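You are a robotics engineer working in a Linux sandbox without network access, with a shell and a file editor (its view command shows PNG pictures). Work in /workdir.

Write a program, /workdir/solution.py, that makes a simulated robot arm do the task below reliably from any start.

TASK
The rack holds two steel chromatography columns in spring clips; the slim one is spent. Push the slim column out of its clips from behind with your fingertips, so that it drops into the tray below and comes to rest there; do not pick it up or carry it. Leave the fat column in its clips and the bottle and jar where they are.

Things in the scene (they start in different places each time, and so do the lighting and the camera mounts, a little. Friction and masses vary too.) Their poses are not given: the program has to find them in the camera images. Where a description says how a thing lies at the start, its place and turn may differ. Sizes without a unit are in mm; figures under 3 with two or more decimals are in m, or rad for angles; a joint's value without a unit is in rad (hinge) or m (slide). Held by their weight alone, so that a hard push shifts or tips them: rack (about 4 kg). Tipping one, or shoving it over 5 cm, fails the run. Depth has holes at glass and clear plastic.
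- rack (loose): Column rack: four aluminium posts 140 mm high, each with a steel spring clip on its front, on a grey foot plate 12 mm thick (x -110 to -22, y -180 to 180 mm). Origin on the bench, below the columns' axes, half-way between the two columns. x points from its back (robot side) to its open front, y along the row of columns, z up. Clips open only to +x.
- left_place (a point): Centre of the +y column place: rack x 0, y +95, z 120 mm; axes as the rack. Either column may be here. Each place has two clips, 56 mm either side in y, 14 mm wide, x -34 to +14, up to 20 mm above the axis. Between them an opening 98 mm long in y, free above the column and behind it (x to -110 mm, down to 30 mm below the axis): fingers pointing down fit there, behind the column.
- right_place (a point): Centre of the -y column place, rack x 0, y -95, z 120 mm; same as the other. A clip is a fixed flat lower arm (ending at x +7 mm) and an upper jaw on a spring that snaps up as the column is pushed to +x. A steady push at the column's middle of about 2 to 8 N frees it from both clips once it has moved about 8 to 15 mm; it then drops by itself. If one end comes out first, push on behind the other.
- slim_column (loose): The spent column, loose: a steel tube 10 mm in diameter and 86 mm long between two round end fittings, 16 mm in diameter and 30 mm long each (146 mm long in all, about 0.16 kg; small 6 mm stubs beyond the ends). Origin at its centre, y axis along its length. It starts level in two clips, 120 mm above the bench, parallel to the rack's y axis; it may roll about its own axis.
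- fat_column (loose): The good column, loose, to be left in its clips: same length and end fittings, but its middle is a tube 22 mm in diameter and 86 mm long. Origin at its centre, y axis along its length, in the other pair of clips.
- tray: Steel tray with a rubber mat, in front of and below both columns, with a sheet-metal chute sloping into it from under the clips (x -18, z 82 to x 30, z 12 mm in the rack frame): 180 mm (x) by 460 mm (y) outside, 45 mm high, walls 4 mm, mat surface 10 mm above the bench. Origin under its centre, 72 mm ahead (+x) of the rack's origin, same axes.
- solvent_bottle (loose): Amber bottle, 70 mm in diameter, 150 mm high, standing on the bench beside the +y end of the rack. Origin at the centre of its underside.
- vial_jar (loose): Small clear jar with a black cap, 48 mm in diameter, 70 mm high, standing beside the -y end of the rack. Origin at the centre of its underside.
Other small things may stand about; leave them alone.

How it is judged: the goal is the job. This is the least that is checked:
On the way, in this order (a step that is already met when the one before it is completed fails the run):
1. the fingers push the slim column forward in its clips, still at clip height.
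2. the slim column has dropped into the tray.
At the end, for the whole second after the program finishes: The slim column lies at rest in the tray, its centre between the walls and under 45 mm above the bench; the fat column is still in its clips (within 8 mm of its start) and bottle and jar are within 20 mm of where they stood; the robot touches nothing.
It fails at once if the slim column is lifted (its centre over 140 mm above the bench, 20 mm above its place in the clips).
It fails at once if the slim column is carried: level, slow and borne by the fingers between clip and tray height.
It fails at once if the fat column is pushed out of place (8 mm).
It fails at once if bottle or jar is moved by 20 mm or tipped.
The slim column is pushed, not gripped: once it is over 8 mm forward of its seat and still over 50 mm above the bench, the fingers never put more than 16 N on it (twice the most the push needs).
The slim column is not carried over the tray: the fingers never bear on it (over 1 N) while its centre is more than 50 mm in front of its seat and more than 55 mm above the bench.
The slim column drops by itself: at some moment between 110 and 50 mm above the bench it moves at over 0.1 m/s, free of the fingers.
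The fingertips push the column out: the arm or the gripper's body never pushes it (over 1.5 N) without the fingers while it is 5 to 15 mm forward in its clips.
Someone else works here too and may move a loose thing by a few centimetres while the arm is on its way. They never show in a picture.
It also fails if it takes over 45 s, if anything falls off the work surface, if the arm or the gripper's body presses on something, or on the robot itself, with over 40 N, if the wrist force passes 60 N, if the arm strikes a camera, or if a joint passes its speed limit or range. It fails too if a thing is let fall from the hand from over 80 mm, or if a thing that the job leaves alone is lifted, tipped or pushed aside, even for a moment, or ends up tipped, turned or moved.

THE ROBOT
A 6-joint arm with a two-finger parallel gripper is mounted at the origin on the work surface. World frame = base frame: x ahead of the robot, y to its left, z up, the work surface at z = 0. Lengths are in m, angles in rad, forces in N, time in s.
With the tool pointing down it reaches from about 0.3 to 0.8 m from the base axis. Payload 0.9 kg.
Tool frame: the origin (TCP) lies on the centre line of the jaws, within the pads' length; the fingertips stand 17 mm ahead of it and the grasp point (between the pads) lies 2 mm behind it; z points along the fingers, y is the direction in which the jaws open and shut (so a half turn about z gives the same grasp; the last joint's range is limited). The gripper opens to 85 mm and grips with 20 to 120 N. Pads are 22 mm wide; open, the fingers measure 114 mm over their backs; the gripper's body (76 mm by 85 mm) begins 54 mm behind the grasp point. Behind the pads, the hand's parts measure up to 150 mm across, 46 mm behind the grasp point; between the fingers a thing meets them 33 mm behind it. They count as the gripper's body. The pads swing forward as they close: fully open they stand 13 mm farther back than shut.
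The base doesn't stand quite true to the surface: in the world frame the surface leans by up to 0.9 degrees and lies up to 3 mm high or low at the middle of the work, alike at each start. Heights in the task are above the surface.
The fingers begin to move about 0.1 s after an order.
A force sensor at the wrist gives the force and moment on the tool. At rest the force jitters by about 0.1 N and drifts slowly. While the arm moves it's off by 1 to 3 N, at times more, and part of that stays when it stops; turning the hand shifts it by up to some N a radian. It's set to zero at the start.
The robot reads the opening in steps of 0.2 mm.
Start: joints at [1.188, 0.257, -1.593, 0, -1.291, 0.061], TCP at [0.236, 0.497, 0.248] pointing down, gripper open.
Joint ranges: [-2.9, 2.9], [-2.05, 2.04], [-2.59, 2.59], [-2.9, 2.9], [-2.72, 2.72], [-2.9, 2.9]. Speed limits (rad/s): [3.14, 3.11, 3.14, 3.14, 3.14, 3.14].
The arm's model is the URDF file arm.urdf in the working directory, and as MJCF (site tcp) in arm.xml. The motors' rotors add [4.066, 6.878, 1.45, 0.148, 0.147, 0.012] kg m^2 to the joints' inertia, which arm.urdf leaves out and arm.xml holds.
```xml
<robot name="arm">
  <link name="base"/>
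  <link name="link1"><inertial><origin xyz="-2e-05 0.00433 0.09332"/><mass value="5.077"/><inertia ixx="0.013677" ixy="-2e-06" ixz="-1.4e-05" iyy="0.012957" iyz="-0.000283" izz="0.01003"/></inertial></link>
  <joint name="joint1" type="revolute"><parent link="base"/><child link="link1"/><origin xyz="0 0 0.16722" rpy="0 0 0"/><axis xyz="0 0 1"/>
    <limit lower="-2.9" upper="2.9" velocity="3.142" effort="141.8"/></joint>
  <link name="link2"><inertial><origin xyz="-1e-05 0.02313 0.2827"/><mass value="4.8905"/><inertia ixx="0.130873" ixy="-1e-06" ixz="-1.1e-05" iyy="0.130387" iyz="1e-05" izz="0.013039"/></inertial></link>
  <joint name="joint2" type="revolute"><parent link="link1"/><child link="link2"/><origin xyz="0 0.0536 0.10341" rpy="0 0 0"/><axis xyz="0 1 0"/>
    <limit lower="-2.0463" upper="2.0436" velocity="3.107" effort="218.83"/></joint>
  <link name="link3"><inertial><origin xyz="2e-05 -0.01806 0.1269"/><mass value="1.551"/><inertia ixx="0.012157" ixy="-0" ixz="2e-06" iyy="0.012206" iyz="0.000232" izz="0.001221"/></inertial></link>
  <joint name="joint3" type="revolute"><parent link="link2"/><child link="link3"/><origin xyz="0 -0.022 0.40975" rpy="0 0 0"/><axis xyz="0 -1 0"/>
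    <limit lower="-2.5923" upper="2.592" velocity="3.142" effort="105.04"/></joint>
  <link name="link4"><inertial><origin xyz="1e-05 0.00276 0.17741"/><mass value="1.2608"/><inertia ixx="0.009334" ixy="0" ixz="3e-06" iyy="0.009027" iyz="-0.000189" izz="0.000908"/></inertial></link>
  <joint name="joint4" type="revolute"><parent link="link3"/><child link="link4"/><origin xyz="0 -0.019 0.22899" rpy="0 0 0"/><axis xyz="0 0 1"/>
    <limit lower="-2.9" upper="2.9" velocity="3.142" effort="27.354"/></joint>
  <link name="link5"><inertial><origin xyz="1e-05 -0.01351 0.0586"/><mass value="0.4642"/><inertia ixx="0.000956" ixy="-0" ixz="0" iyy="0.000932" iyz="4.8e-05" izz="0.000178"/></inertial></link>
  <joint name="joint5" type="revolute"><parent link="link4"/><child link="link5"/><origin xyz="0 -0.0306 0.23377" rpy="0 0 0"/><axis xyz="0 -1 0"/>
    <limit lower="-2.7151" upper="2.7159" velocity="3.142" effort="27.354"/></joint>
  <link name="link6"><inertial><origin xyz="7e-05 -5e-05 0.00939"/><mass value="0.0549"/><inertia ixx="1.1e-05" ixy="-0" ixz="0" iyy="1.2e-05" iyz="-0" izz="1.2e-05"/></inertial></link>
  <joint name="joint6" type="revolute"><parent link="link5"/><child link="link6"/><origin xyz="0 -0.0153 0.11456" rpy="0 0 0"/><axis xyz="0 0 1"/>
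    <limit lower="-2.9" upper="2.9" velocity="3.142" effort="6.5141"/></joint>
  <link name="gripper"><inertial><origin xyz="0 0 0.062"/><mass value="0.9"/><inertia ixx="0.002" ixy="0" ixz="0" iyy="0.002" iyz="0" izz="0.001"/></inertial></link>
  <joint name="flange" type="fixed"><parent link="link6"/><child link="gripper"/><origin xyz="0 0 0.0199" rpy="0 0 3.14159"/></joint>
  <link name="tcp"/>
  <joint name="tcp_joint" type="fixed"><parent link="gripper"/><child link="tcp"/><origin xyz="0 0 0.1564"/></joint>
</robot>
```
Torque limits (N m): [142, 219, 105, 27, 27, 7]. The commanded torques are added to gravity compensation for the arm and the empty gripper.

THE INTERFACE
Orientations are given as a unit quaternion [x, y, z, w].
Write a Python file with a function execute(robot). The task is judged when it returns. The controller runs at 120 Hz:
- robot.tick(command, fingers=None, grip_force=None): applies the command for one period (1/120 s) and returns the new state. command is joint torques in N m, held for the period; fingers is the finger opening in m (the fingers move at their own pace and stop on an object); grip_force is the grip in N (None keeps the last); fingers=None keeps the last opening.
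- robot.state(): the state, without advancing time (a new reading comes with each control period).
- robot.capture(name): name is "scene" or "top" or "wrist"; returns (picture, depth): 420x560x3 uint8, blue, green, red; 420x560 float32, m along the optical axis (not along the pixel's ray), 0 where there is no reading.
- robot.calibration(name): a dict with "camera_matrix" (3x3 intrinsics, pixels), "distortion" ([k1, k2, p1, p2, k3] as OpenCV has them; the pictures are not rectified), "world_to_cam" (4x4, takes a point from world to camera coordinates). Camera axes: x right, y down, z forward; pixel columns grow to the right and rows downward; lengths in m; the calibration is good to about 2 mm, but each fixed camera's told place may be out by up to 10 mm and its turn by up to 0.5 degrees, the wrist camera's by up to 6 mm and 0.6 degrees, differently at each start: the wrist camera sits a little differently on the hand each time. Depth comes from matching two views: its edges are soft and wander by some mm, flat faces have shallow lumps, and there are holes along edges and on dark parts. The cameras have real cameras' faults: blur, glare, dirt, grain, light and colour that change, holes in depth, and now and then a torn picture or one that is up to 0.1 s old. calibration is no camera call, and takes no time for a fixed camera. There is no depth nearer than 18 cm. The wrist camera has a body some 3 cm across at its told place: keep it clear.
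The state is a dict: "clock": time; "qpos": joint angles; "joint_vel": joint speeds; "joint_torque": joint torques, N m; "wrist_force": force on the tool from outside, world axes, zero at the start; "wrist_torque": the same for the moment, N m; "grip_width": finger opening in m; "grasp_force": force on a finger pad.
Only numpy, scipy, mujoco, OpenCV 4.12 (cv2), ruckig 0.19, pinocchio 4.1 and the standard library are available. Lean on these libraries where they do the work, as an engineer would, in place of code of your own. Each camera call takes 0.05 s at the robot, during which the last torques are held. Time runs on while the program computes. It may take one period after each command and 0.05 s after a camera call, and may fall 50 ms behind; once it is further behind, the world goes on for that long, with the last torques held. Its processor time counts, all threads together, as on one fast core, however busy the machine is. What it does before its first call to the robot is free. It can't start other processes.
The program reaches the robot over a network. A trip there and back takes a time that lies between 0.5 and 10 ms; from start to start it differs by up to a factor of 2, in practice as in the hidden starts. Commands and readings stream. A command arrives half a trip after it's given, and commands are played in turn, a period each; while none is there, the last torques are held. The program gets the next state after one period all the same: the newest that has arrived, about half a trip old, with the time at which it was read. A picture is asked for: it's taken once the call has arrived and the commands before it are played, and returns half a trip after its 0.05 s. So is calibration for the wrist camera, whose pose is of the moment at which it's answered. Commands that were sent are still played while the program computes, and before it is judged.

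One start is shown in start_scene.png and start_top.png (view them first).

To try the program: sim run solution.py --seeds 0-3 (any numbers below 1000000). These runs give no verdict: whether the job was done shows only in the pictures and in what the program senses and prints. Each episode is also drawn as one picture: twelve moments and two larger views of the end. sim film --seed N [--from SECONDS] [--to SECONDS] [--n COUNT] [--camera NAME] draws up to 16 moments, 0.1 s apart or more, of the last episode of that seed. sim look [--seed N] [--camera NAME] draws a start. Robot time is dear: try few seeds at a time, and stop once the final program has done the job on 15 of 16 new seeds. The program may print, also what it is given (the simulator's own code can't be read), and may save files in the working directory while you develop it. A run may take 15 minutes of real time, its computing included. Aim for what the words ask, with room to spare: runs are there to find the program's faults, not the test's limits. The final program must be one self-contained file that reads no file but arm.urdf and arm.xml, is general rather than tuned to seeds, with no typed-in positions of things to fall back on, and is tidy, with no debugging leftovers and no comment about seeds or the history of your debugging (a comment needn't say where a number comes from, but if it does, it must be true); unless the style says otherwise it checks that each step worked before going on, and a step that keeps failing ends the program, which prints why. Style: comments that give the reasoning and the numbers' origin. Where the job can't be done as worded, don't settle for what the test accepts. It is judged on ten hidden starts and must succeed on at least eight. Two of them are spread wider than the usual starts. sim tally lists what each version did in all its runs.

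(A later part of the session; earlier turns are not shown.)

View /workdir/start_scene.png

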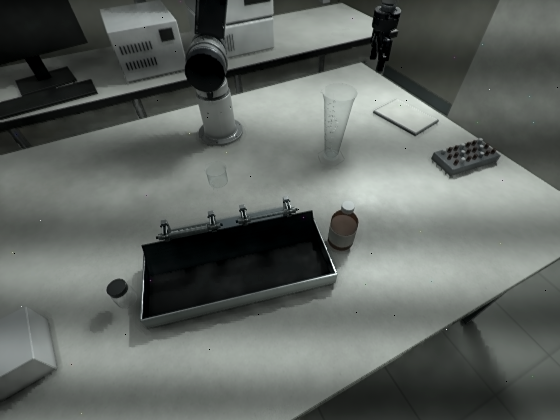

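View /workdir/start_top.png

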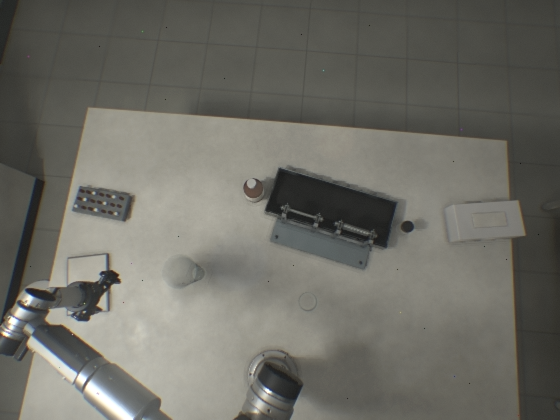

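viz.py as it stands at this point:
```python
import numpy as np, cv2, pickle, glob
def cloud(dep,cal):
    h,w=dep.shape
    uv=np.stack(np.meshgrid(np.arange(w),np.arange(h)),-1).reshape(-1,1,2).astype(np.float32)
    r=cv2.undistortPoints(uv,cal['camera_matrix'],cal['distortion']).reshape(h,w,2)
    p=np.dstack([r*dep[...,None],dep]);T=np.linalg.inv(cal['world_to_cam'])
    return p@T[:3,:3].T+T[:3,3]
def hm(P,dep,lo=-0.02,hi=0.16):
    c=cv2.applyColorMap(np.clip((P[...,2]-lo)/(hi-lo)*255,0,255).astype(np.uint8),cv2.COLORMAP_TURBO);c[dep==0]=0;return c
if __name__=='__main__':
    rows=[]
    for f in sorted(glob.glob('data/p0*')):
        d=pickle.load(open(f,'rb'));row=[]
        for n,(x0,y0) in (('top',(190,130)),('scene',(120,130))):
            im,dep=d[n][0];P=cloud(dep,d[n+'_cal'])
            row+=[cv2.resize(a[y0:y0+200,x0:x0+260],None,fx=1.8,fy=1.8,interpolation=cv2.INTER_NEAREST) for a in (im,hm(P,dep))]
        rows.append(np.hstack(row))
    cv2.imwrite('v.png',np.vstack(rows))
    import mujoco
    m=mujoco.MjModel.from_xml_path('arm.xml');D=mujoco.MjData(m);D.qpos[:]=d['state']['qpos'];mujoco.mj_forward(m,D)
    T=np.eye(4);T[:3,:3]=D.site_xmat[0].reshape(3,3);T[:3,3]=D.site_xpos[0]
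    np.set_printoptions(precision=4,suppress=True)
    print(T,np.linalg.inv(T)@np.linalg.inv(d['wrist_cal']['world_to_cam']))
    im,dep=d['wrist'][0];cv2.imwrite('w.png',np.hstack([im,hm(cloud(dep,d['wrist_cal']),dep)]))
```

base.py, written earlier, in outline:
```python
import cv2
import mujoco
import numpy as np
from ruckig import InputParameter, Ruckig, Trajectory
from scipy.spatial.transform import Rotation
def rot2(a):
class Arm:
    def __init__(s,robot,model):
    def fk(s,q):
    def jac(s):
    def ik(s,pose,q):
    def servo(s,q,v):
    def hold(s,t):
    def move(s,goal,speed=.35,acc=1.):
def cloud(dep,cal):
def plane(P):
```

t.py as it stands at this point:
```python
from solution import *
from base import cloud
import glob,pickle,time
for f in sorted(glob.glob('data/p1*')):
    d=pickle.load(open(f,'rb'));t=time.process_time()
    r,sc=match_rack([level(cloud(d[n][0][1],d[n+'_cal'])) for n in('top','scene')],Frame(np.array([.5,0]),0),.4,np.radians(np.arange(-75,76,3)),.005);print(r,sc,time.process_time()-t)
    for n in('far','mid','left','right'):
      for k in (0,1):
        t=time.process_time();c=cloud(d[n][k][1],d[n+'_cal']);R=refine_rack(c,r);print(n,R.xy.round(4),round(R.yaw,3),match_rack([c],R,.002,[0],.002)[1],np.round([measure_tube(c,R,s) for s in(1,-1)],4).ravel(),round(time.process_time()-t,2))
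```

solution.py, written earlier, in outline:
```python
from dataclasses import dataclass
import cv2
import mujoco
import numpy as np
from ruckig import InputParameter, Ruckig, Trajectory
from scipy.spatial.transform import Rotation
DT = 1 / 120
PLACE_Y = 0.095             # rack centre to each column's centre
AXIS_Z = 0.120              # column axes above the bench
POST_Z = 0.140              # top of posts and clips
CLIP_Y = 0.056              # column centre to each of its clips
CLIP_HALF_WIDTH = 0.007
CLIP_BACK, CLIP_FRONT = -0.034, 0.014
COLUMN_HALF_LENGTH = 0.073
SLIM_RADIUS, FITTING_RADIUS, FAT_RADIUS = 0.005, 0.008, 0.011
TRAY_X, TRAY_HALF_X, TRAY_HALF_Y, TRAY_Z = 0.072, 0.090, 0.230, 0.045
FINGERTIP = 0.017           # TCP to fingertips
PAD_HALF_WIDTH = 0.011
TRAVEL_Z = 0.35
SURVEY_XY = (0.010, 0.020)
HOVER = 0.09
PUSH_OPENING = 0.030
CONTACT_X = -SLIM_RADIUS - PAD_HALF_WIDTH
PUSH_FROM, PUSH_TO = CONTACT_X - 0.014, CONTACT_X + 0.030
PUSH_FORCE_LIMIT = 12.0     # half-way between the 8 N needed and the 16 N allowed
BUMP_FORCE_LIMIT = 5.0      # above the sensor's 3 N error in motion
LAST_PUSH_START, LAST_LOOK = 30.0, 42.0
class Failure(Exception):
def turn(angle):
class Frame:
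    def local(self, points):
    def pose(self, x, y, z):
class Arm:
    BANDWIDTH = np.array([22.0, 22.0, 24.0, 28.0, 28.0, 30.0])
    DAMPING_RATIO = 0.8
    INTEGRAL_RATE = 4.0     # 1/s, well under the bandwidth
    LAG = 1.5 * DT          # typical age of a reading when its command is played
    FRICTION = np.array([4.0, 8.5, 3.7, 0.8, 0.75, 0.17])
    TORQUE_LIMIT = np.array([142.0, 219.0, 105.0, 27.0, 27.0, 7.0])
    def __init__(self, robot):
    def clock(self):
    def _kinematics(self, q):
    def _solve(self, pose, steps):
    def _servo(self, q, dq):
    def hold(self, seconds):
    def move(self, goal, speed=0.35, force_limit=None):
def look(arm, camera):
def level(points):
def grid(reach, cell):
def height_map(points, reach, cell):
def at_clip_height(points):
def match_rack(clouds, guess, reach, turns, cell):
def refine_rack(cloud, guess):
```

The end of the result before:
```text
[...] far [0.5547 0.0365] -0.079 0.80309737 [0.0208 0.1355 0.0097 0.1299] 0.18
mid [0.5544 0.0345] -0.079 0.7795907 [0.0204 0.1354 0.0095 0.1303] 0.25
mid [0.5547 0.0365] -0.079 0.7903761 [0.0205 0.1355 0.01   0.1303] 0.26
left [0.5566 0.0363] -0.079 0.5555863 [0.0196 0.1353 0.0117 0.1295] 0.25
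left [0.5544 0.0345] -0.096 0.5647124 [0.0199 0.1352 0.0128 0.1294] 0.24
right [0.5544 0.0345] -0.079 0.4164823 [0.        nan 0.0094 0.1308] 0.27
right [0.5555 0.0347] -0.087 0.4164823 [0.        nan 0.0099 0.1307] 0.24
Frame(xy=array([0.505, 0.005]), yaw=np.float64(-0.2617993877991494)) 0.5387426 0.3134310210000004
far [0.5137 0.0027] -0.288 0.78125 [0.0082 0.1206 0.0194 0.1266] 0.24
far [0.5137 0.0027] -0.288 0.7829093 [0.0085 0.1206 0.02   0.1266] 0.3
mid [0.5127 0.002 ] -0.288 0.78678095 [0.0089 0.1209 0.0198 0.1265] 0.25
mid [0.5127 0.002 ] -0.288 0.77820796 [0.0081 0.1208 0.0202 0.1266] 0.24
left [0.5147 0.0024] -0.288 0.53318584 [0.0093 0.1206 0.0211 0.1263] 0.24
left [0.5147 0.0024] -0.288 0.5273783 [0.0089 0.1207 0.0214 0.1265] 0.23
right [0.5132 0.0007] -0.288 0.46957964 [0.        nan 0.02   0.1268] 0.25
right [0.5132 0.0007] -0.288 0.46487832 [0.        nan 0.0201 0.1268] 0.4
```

```bash
cd /workdir; sim run probe2.py --seeds 0-2
```

```text
seed 0: ran (16.83 s, 0.18 s of it while the program computed)
  peaks (forces smoothed over 0.04 s; joint_speed as a share of its limit): {'wrist_N': 3.63, 'joint_speed': 0.23}
  printed:
    Frame(xy=array([ 0.6 , -0.01]), yaw=np.float64(-0.3141592653589793)) 0.5035714 0.45
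    Frame(xy=array([ 0.59966698, -0.00778887]), yaw=np.float64(-0.32288591161895097)) {1: (np.float64(0.010702234190805116), np.float64(0.12996624889719288)), -1: (np.float64(0.019449853144303086), np.float64(0.13452405440130144))} 3.8
    Frame(xy=array([ 0.59713572, -0.00905091]), yaw=np.float64(-0.3490658503988659)) (np.float64(0.009789562690672406), np.float64(0.1291025885465792)) 5.0583
    True 7.4333
    True 9.9333
    tag 61805
seed 1: ran (16.62 s, 0.17 s of it while the program computed)
  peaks (forces smoothed over 0.04 s; joint_speed as a share of its limit): {'wrist_N': 3.66, 'joint_speed': 0.25}
  printed:
    Frame(xy=array([0.56 , 0.025]), yaw=np.float64(0.3141592653589793)) 0.43999997 0.45
    Frame(xy=array([0.55902494, 0.0215288 ]), yaw=np.float64(0.33161255787892263)) {1: (np.float64(0.008918282723022248), np.float64(0.12671654563141194)), -1: (np.float64(0.01870507708723194), np.float64(0.13407446256289965))} 3.6083
    Frame(xy=array([0.56091598, 0.02217993]), yaw=np.float64(0.32288591161895097)) (np.float64(0.008664283701176289), np.float64(0.12649122042206823)) 4.8583
    True 7.225
    True 9.725
    tag 66569
seed 2: ran (16.92 s, 0.17 s of it while the program computed)
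  peaks (forces smoothed over 0.04 s; joint_speed as a share of its limit): {'wrist_N': 3.88, 'joint_speed': 0.24}
  printed:
    Frame(xy=array([ 0.59, -0.07]), yaw=np.float64(-0.2617993877991494)) 0.44371343 0.45
    Frame(xy=array([ 0.58722234, -0.07650266]), yaw=np.float64(-0.28797932657906433)) {1: (np.float64(0.0098891720160455), np.float64(0.1254722149501647)), -1: (np.float64(0.019568888688476054), np.float64(0.13283663972174856))} 3.9083
    Frame(xy=array([ 0.58722234, -0.07650266]), yaw=np.float64(-0.270526034059121)) (np.float64(0.009050621428907491), np.float64(0.12605575657168927)) 5.1583
    True 7.525
    True 10.025
    tag 65347
seed 0 drawn, picture: /workdir/pics/film_10_0.png
seed 1 drawn, picture: /workdir/pics/film_10_1.png
seed 2 drawn, picture: /workdir/pics/film_10_2.png
3 run
```

View /workdir/pics/film_10_0.png

```bash
cd /workdir; cat > t.py <<'E'
from viz import *
import mujoco
from base import rot2
np.set_printoptions(precision=2,suppress=True,linewidth=200)
m=mujoco.MjModel.from_xml_path('arm.xml');D=mujoco.MjData(m)
def fk(q):
    D.qpos[:]=q;mujoco.mj_kinematics(m,D);return D.site_xpos[0].copy()
rows=[]
for f in sorted(glob.glob('data/r_*')):
    d=pickle.load(open(f,'rb'));P=d['pics']
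    rows.append(np.hstack([P[4][2],P[5][2],P[-1][2],hm(cloud(P[-1][3],P[-1][4]),P[-1][3],0,.06)]))
    L=d['log'];e=np.array([fk(r[1:7]) for r in L])[2:]-L[:-2,18:21];print(f,'max err',abs(e).max(0)*1e3)
    t1=P[4][1];k=np.nonzero((L[:,0]>t1-2.2)&(L[:,0]<t1-.5))[0];F0=L[k[0]-10:k[0],7:10].mean(0);R=rot2(L[k[0],21]);end=L[np.searchsorted(L[:,0],t1-.1),18:20]
    for i in k[::7]: print('%.2f'%L[i,0],'x %.1f'%(((fk(L[i,1:7])[:2]-end)@R)[0]*1e3+30),e[i-2]*1e3,(L[i,7:9]-F0[:2])@R,(L[i,9]-F0[2]).round(2),L[i,10]*1e3,L[i,11])
cv2.imwrite('v.png',np.vstack(rows))
E
python3 t.py
```

View /workdir/v.png

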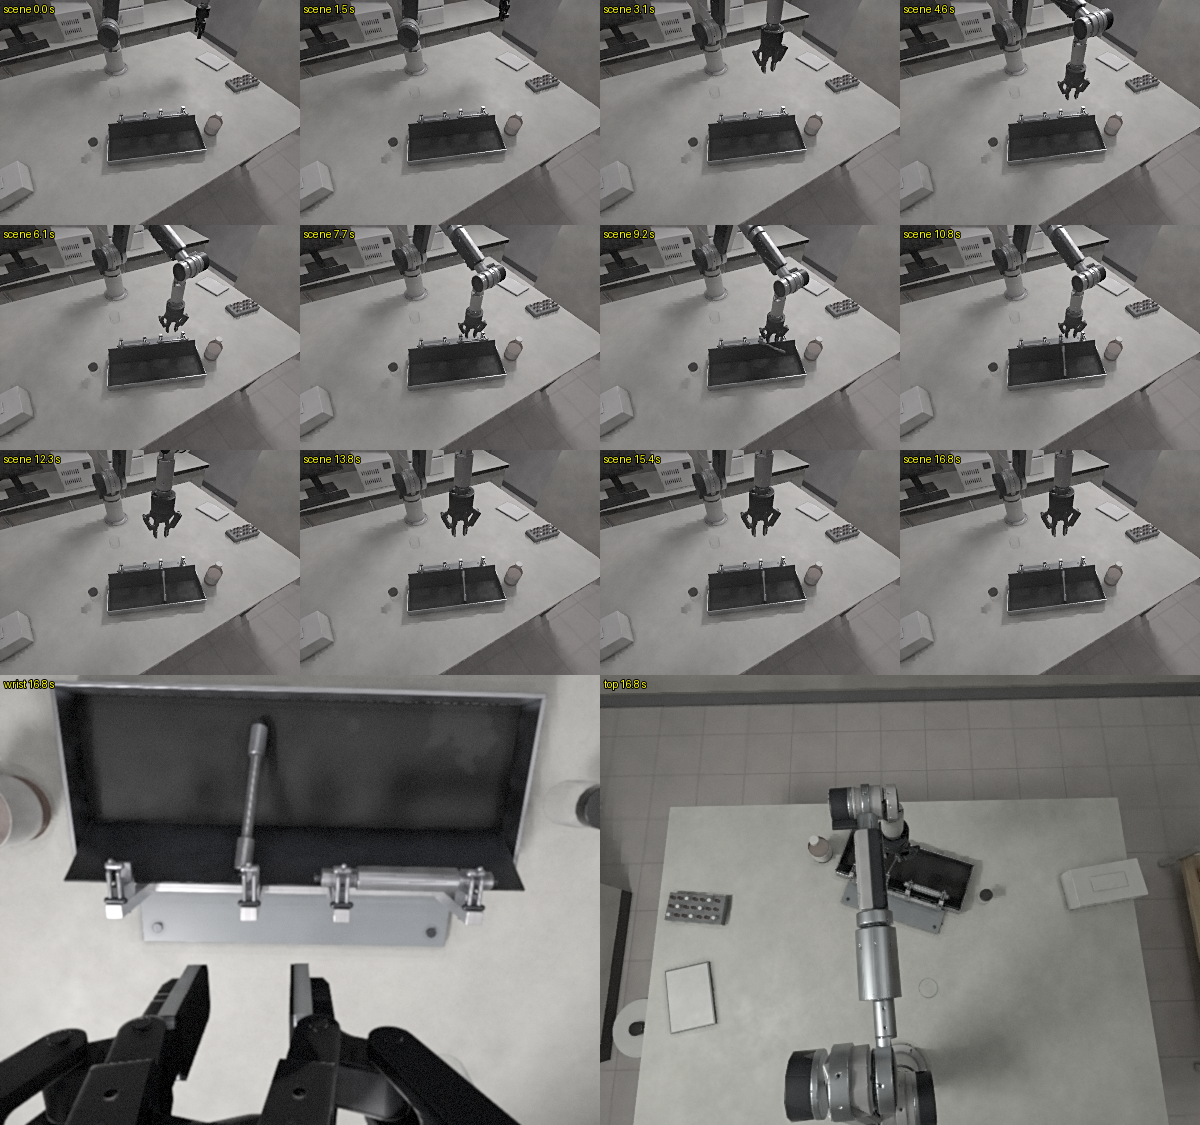

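```text
data/r_61805.pkl max err [3.09 3.72 3.51]
7.98 x -7.8 [ 0.43 -0.32 -0.36] [ 0.   -0.55] -0.19 29.89 0.0
8.04 x -6.7 [ 0.39 -0.27 -0.28] [-0.1  -0.06] -0.23 29.89 0.0
8.10 x -5.6 [ 0.36 -0.2  -0.19] [0.23 0.18] 0.18 29.89 0.0
8.16 x -4.5 [ 0.31 -0.18 -0.15] [-0.06 -0.38] -0.15 29.89 0.0
8.22 x -3.4 [ 0.27 -0.13 -0.11] [-0.21 -0.3 ] 0.14 29.89 0.0
8.28 x -2.2 [ 0.27 -0.09 -0.09] [ 0.13 -0.17] -0.2 29.89 0.0
8.33 x -1.0 [ 0.29 -0.09 -0.04] [ 0.3  -0.89] 0.23 29.89 0.0
8.39 x 0.1 [ 0.27 -0.1  -0.01] [-0.03 -0.57] 0.24 29.89 0.0
8.45 x 1.3 [ 0.27 -0.09  0.01] [-0.22 -0.3 ] 0.32 29.89 0.0
8.51 x 2.4 [ 0.24 -0.07 -0.  ] [-0.13  0.18] -0.1 29.89 0.0
8.57 x 3.6 [ 0.24 -0.05 -0.  ] [ 0.17 -0.13] -0.29 29.89 0.0
8.62 x 4.7 [ 0.23 -0.08 -0.03] [ 0.26 -0.74] -0.46 29.89 0.0
8.68 x 5.9 [ 0.19 -0.08 -0.04] [ 0.   -0.42] -0.35 29.89 0.0
8.74 x 6.9 [ 0.01 -0.08 -0.03] [-2.36  0.36] 0.66 29.89 1.362772285938263
8.80 x 7.3 [-0.75 -0.04 -0.08] [-3.25  0.53] 0.5 29.89 1.7070479784160852
8.86 x 8.1 [-1.2  -0.04 -0.15] [-3.69 -0.03] -0.1 29.89 1.8002636544406414
8.92 x 9.2 [-1.23 -0.1  -0.22] [-3.68 -0.31] 0.5 29.89 1.705910749733448
8.97 x 10.8 [-0.84 -0.16 -0.18] [-2.58 -1.06] 0.42 29.89 1.4034084230661392
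9.03 x 12.4 [-0.36 -0.16 -0.12] [-1.83 -0.93] 0.8 29.89 0.9507129387930036
9.09 x 14.1 [ 0.2  -0.15  0.03] [-0.45 -0.82] 0.07 29.89 0.0
9.15 x 15.7 [ 0.74 -0.14  0.21] [ 0.22 -0.26] -0.0 29.89 0.0
9.21 x 17.2 [ 1.11 -0.08  0.21] [-0.09 -0.87] -0.28 29.89 0.0
9.27 x 18.6 [ 1.32 -0.01  0.13] [ 0.46 -0.07] 0.17 29.89 0.0
9.32 x 19.6 [1.15 0.01 0.06] [ 0.07 -0.1 ] 0.04 29.89 0.0
9.38 x 20.5 [ 0.92 -0.01  0.05] [ 0.25 -0.01] -0.09 29.89 0.0
9.44 x 21.5 [ 0.72 -0.04  0.01] [-0.25 -0.22] 0.24 29.89 0.0
9.50 x 22.6 [ 0.6  -0.02  0.01] [-0.07 -0.36] -0.26 29.89 0.0
9.56 x 23.6 [ 0.48 -0.03 -0.02] [ 0.26 -0.11] -0.19 29.89 0.0
9.62 x 24.7 [ 0.39 -0.05 -0.04] [ 0.38 -0.28] -0.03 29.89 0.0
9.68 x 25.9 [ 0.41 -0.05  0.04] [ 0.22 -0.87] 0.21 29.89 0.0
data/r_65347.pkl max err [3.09 3.89 3.51]
8.08 x -7.9 [ 0.38  0.37 -0.35] [-0.15  0.23] 0.12 29.89 0.0
8.14 x -6.7 [ 0.34  0.27 -0.25] [-0.13  0.09] -0.02 29.89 0.0
8.20 x -5.6 [ 0.33  0.18 -0.17] [ 0.13 -0.01] -0.02 29.89 0.0
8.26 x -4.4 [ 0.29  0.11 -0.13] [-0.07  0.08] -0.55 29.89 0.0
8.32 x -3.3 [ 0.27  0.06 -0.09] [-0.01  0.01] -0.42 29.89 0.0
8.38 x -2.0 [ 0.31  0.02 -0.05] [-0.31 -0.06] -0.54 29.89 0.0
8.43 x -0.9 [ 0.27 -0.   -0.02] [ 0.2  -0.16] -0.36 29.89 0.0
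8.49 x 0.3 [ 0.27 -0.03 -0.03] [ 0.56 -0.29] -0.48 29.89 0.0
8.55 x 1.4 [ 0.25 -0.04 -0.04] [ 0.25 -0.03] -0.61 29.89 0.0
8.61 x 2.6 [ 0.24 -0.05 -0.03] [ 0.21 -0.34] -0.85 29.89 0.0
8.67 x 3.8 [ 0.27 -0.06 -0.  ] [ 0.22 -0.15] -0.34 29.89 0.0
8.72 x 4.9 [ 0.27 -0.04  0.01] [ 0.52 -0.07] -0.86 29.89 0.0
8.78 x 6.1 [ 0.24 -0.06 -0.01] [ 0.03 -0.2 ] -0.62 29.89 0.0
8.84 x 7.2 [ 0.18 -0.08 -0.03] [ 0.07 -0.37] -0.01 29.89 0.0026692742540035397
8.90 x 8.4 [ 0.19 -0.07 -0.02] [0.18 0.12] -0.26 29.89 0.2141113020479679
8.96 x 8.8 [-0.55 -0.01 -0.08] [-2.97  0.87] 0.5 29.89 1.3835637643933296
9.02 x 9.4 [-1.11  0.01 -0.13] [-3.71  0.28] 0.8 29.89 1.8225087225437164
9.07 x 10.3 [-1.46 -0.01 -0.22] [-4.07 -0.16] 0.43 29.89 1.9104367308318615
9.13 x 11.6 [-1.33 -0.06 -0.24] [-3.53 -0.48] -0.15 29.89 1.7729880474507809
9.19 x 13.2 [-0.9  -0.09 -0.19] [-2.49 -0.2 ] -0.13 29.89 1.3737831730395555
9.25 x 14.9 [-0.35 -0.13 -0.07] [ 0.16 -0.01] -0.83 29.89 0.02729808969888836
9.31 x 16.7 [ 0.31 -0.14  0.17] [0.28 0.01] -0.23 29.89 0.0
9.37 x 18.3 [ 0.78 -0.11  0.24] [0.17 0.26] -0.34 29.89 0.0
9.43 x 19.7 [ 1.02 -0.07  0.16] [0.   0.07] -0.06 29.89 0.0
9.48 x 21.1 [ 1.31 -0.04  0.13] [-0.32 -0.03] -0.45 29.89 0.0
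9.54 x 22.4 [ 1.39 -0.04  0.04] [ 0.15 -0.46] -0.66 29.89 0.0
9.60 x 23.3 [ 1.18 -0.04  0.01] [ 0.1  -0.49] -0.43 29.89 0.0
9.66 x 24.3 [ 0.97 -0.03  0.05] [ 0.37 -0.16] 0.02 29.89 0.0
9.72 x 25.2 [ 0.75 -0.06  0.03] [ 0.39 -0.14] 0.12 29.89 0.0
data/r_66569.pkl max err [3.07 3.78 3.9 ]
7.78 x -7.8 [ 0.5   0.22 -0.39] [0.09 0.12] 0.06 29.89 0.0
7.83 x -6.7 [ 0.43  0.22 -0.26] [-0.29  0.45] -0.05 29.89 0.0
7.89 x -5.6 [ 0.38  0.18 -0.19] [-0.02  0.12] -0.43 29.89 0.0
7.95 x -4.5 [ 0.34  0.15 -0.15] [0.19 0.03] -0.11 29.89 0.0
8.01 x -3.3 [ 0.33  0.1  -0.07] [-0.13  0.29] -0.04 29.89 0.0
8.07 x -2.2 [ 0.32  0.12 -0.05] [-0.15  0.74] -0.28 29.89 0.0
8.12 x -1.0 [ 0.31  0.11 -0.04] [0.31 0.11] -0.16 29.89 0.0
8.18 x 0.1 [ 0.27  0.09 -0.04] [0.23 0.18] -0.26 29.89 0.0
8.24 x 1.3 [ 0.25  0.12 -0.03] [-0.25  0.52] -0.4 29.89 0.0
8.30 x 2.4 [ 0.25  0.1  -0.01] [-0.27  0.51] 0.09 29.89 0.0
8.36 x 3.6 [0.24 0.1  0.03] [-0.56 -0.11] -0.23 29.89 0.13156820554286242
8.42 x 4.7 [0.23 0.06 0.02] [-0.05  0.29] 0.07 29.89 0.0
8.47 x 5.3 [-0.36 -0.11 -0.08] [-2.56  0.21] 0.59 29.89 1.2249723449349403
8.53 x 5.7 [-1.13 -0.33 -0.14] [-3.75  0.26] 1.29 29.89 1.6915761306881905
8.59 x 6.4 [-1.53 -0.45 -0.26] [-3.8   0.51] 0.2 29.89 1.8000941723585129
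8.65 x 7.7 [-1.41 -0.42 -0.31] [-3.67  0.44] -0.09 29.89 1.6524909809231758
8.71 x 9.2 [-1.05 -0.3  -0.23] [-2.98  0.08] -0.23 29.89 1.3608944602310658
8.77 x 10.9 [-0.6  -0.15 -0.09] [-1.61  0.08] 0.13 29.89 0.8974467823281884
8.82 x 12.6 [-0.06  0.03  0.12] [-0.24  0.05] -0.31 29.89 0.012742847611662
8.88 x 14.3 [0.42 0.17 0.29] [-0.29  0.15] -0.13 29.89 0.0
8.94 x 15.7 [0.65 0.24 0.27] [-0.56  0.33] -0.45 29.89 0.0
9.00 x 17.0 [0.81 0.3  0.21] [-0.24  0.18] -0.47 29.89 0.0
9.06 x 18.4 [0.98 0.3  0.17] [0.02 0.1 ] -0.56 29.89 0.0
9.12 x 19.7 [1.14 0.33 0.08] [-0.23  0.07] -0.17 29.89 0.0
9.18 x 21.0 [1.32 0.39 0.02] [0.09 0.06] -0.25 29.89 0.0
9.23 x 22.2 [ 1.27  0.38 -0.03] [0.09 0.38] -0.03 29.89 0.0
9.29 x 23.1 [ 1.03  0.31 -0.02] [0.03 0.84] -0.27 29.89 0.0
9.35 x 24.0 [ 0.81  0.22 -0.02] [-0.33  0.26] -0.29 29.89 0.0
9.41 x 25.0 [ 0.65  0.18 -0.  ] [-0.14  0.61] -0.38 29.89 0.0
9.47 x 26.1 [0.54 0.17 0.01] [0.05 0.45] -0.33 29.89 0.0
```

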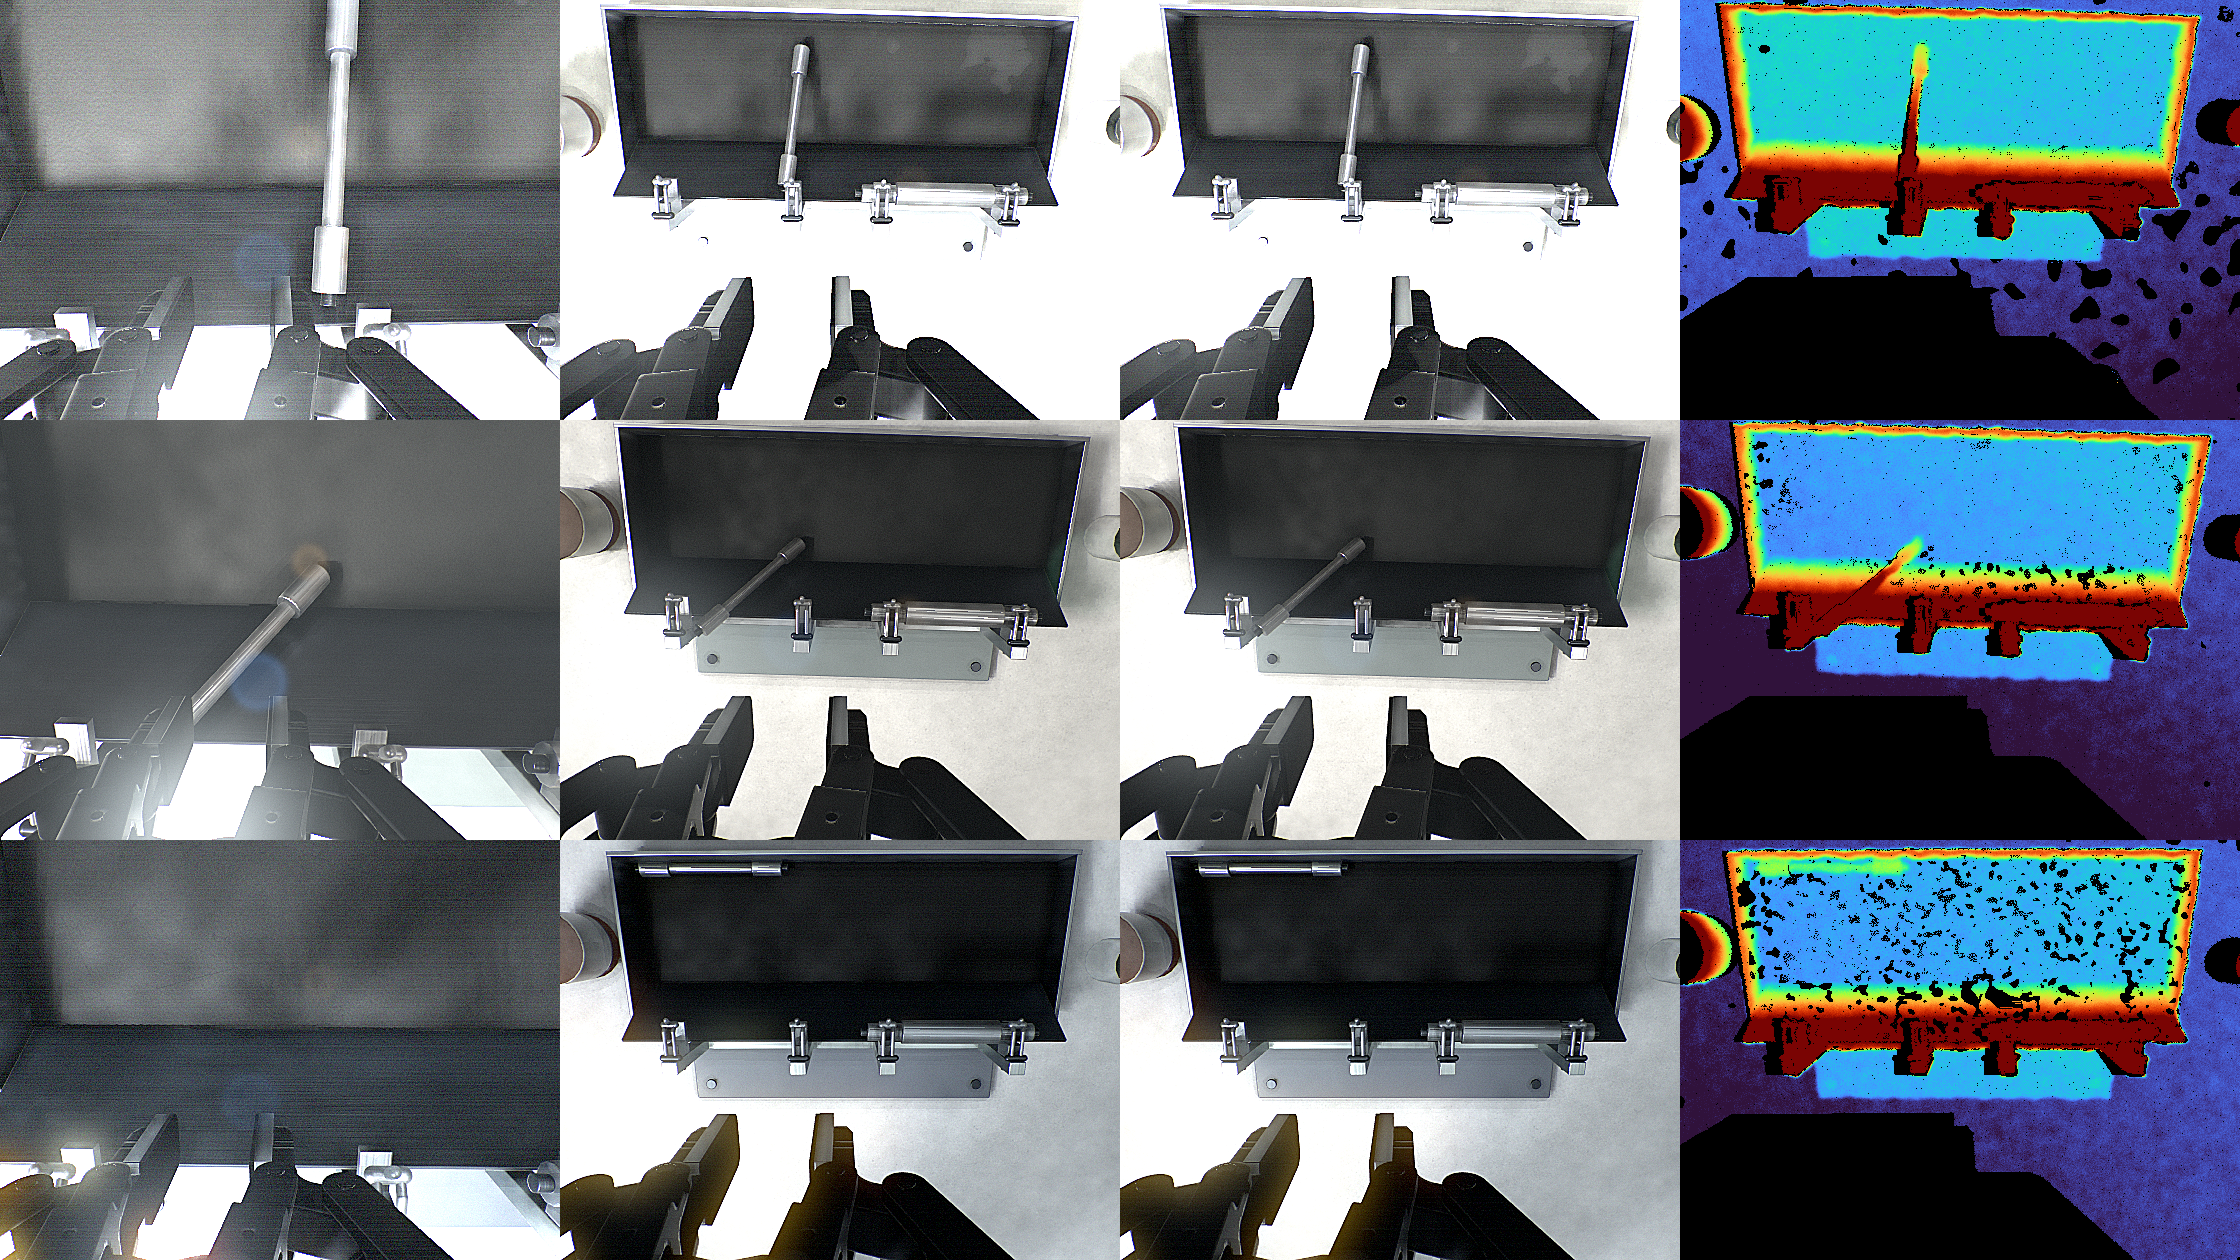

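```bash
cd /workdir; sim film --seed 2 --from 9.0 --to 9.8 --n 9 --camera wrist; cat > t.py <<'E'
from solution import *
from base import cloud
import glob,pickle
for f in sorted(glob.glob('data/r_*')):
    d=pickle.load(open(f,'rb'));P=d['pics'];L=d['log'];p=L[np.searchsorted(L[:,0],P[4][1]-.1),18:22]
    R=Frame(p[:2]-turn(p[3])@[PUSH_TO,PLACE_Y],p[3])
    for k in(2,3):
        x,y,z=R.local(at_clip_height(cloud(P[k][3],P[k][4]))).T;o=[]
        for s in(1,-1):
            for c in np.arange(-.03,.031,.01)+s*PLACE_Y:
                t=(abs(y-c)<.005)&(abs(x)<.025)
                if t.sum()>20:o.append((c,np.percentile(x[t],[10,90]).mean()))
        o=np.array(o);print(f,k,(o[:,1]*1e3).round(1),'deg all %.2f slim %.2f'%(np.degrees(np.polyfit(*o.T,1)[0]),np.degrees(np.polyfit(*o[:7].T,1)[0])))
E
python3 t.py
```

```text
picture: /workdir/pics/part_0_2.png
data/r_61805.pkl 2 [0.3 0.7 0.5 0.2 0.1 0.7 0.3 5.4 5.  5.6 5.2 4.8 4.7 4.8] deg all -1.36 slim -0.10
data/r_61805.pkl 3 [1.8 1.6 1.4 1.7 1.  0.8 0.9 3.  4.8] deg all -0.89 slim -0.95
data/r_65347.pkl 2 [ 1.7  1.6  1.7  2.5  2.6  1.9  2.1 -0.5 -0.2  0.8  0.4 -0.2  0.9  0.5] deg all 0.54 slim 0.54
data/r_65347.pkl 3 [ 1.7  1.8  1.7  2.   2.4  2.7  2.7 -2.2  0.5] deg all 1.06 slim 1.09
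data/r_66569.pkl 2 [-0.4 -0.3 -0.3 -0.9 -0.5 -0.7 -0.6  0.3  0.   0.2 -0.1  0.2  0.5  1. ] deg all -0.24 slim -0.29
data/r_66569.pkl 3 [0.6 0.4 0.3 0.3 0.5 0.7 0.3 0.1 0.8] deg all 0.01 slim 0.01
```

View /workdir/pics/part_0_2.png

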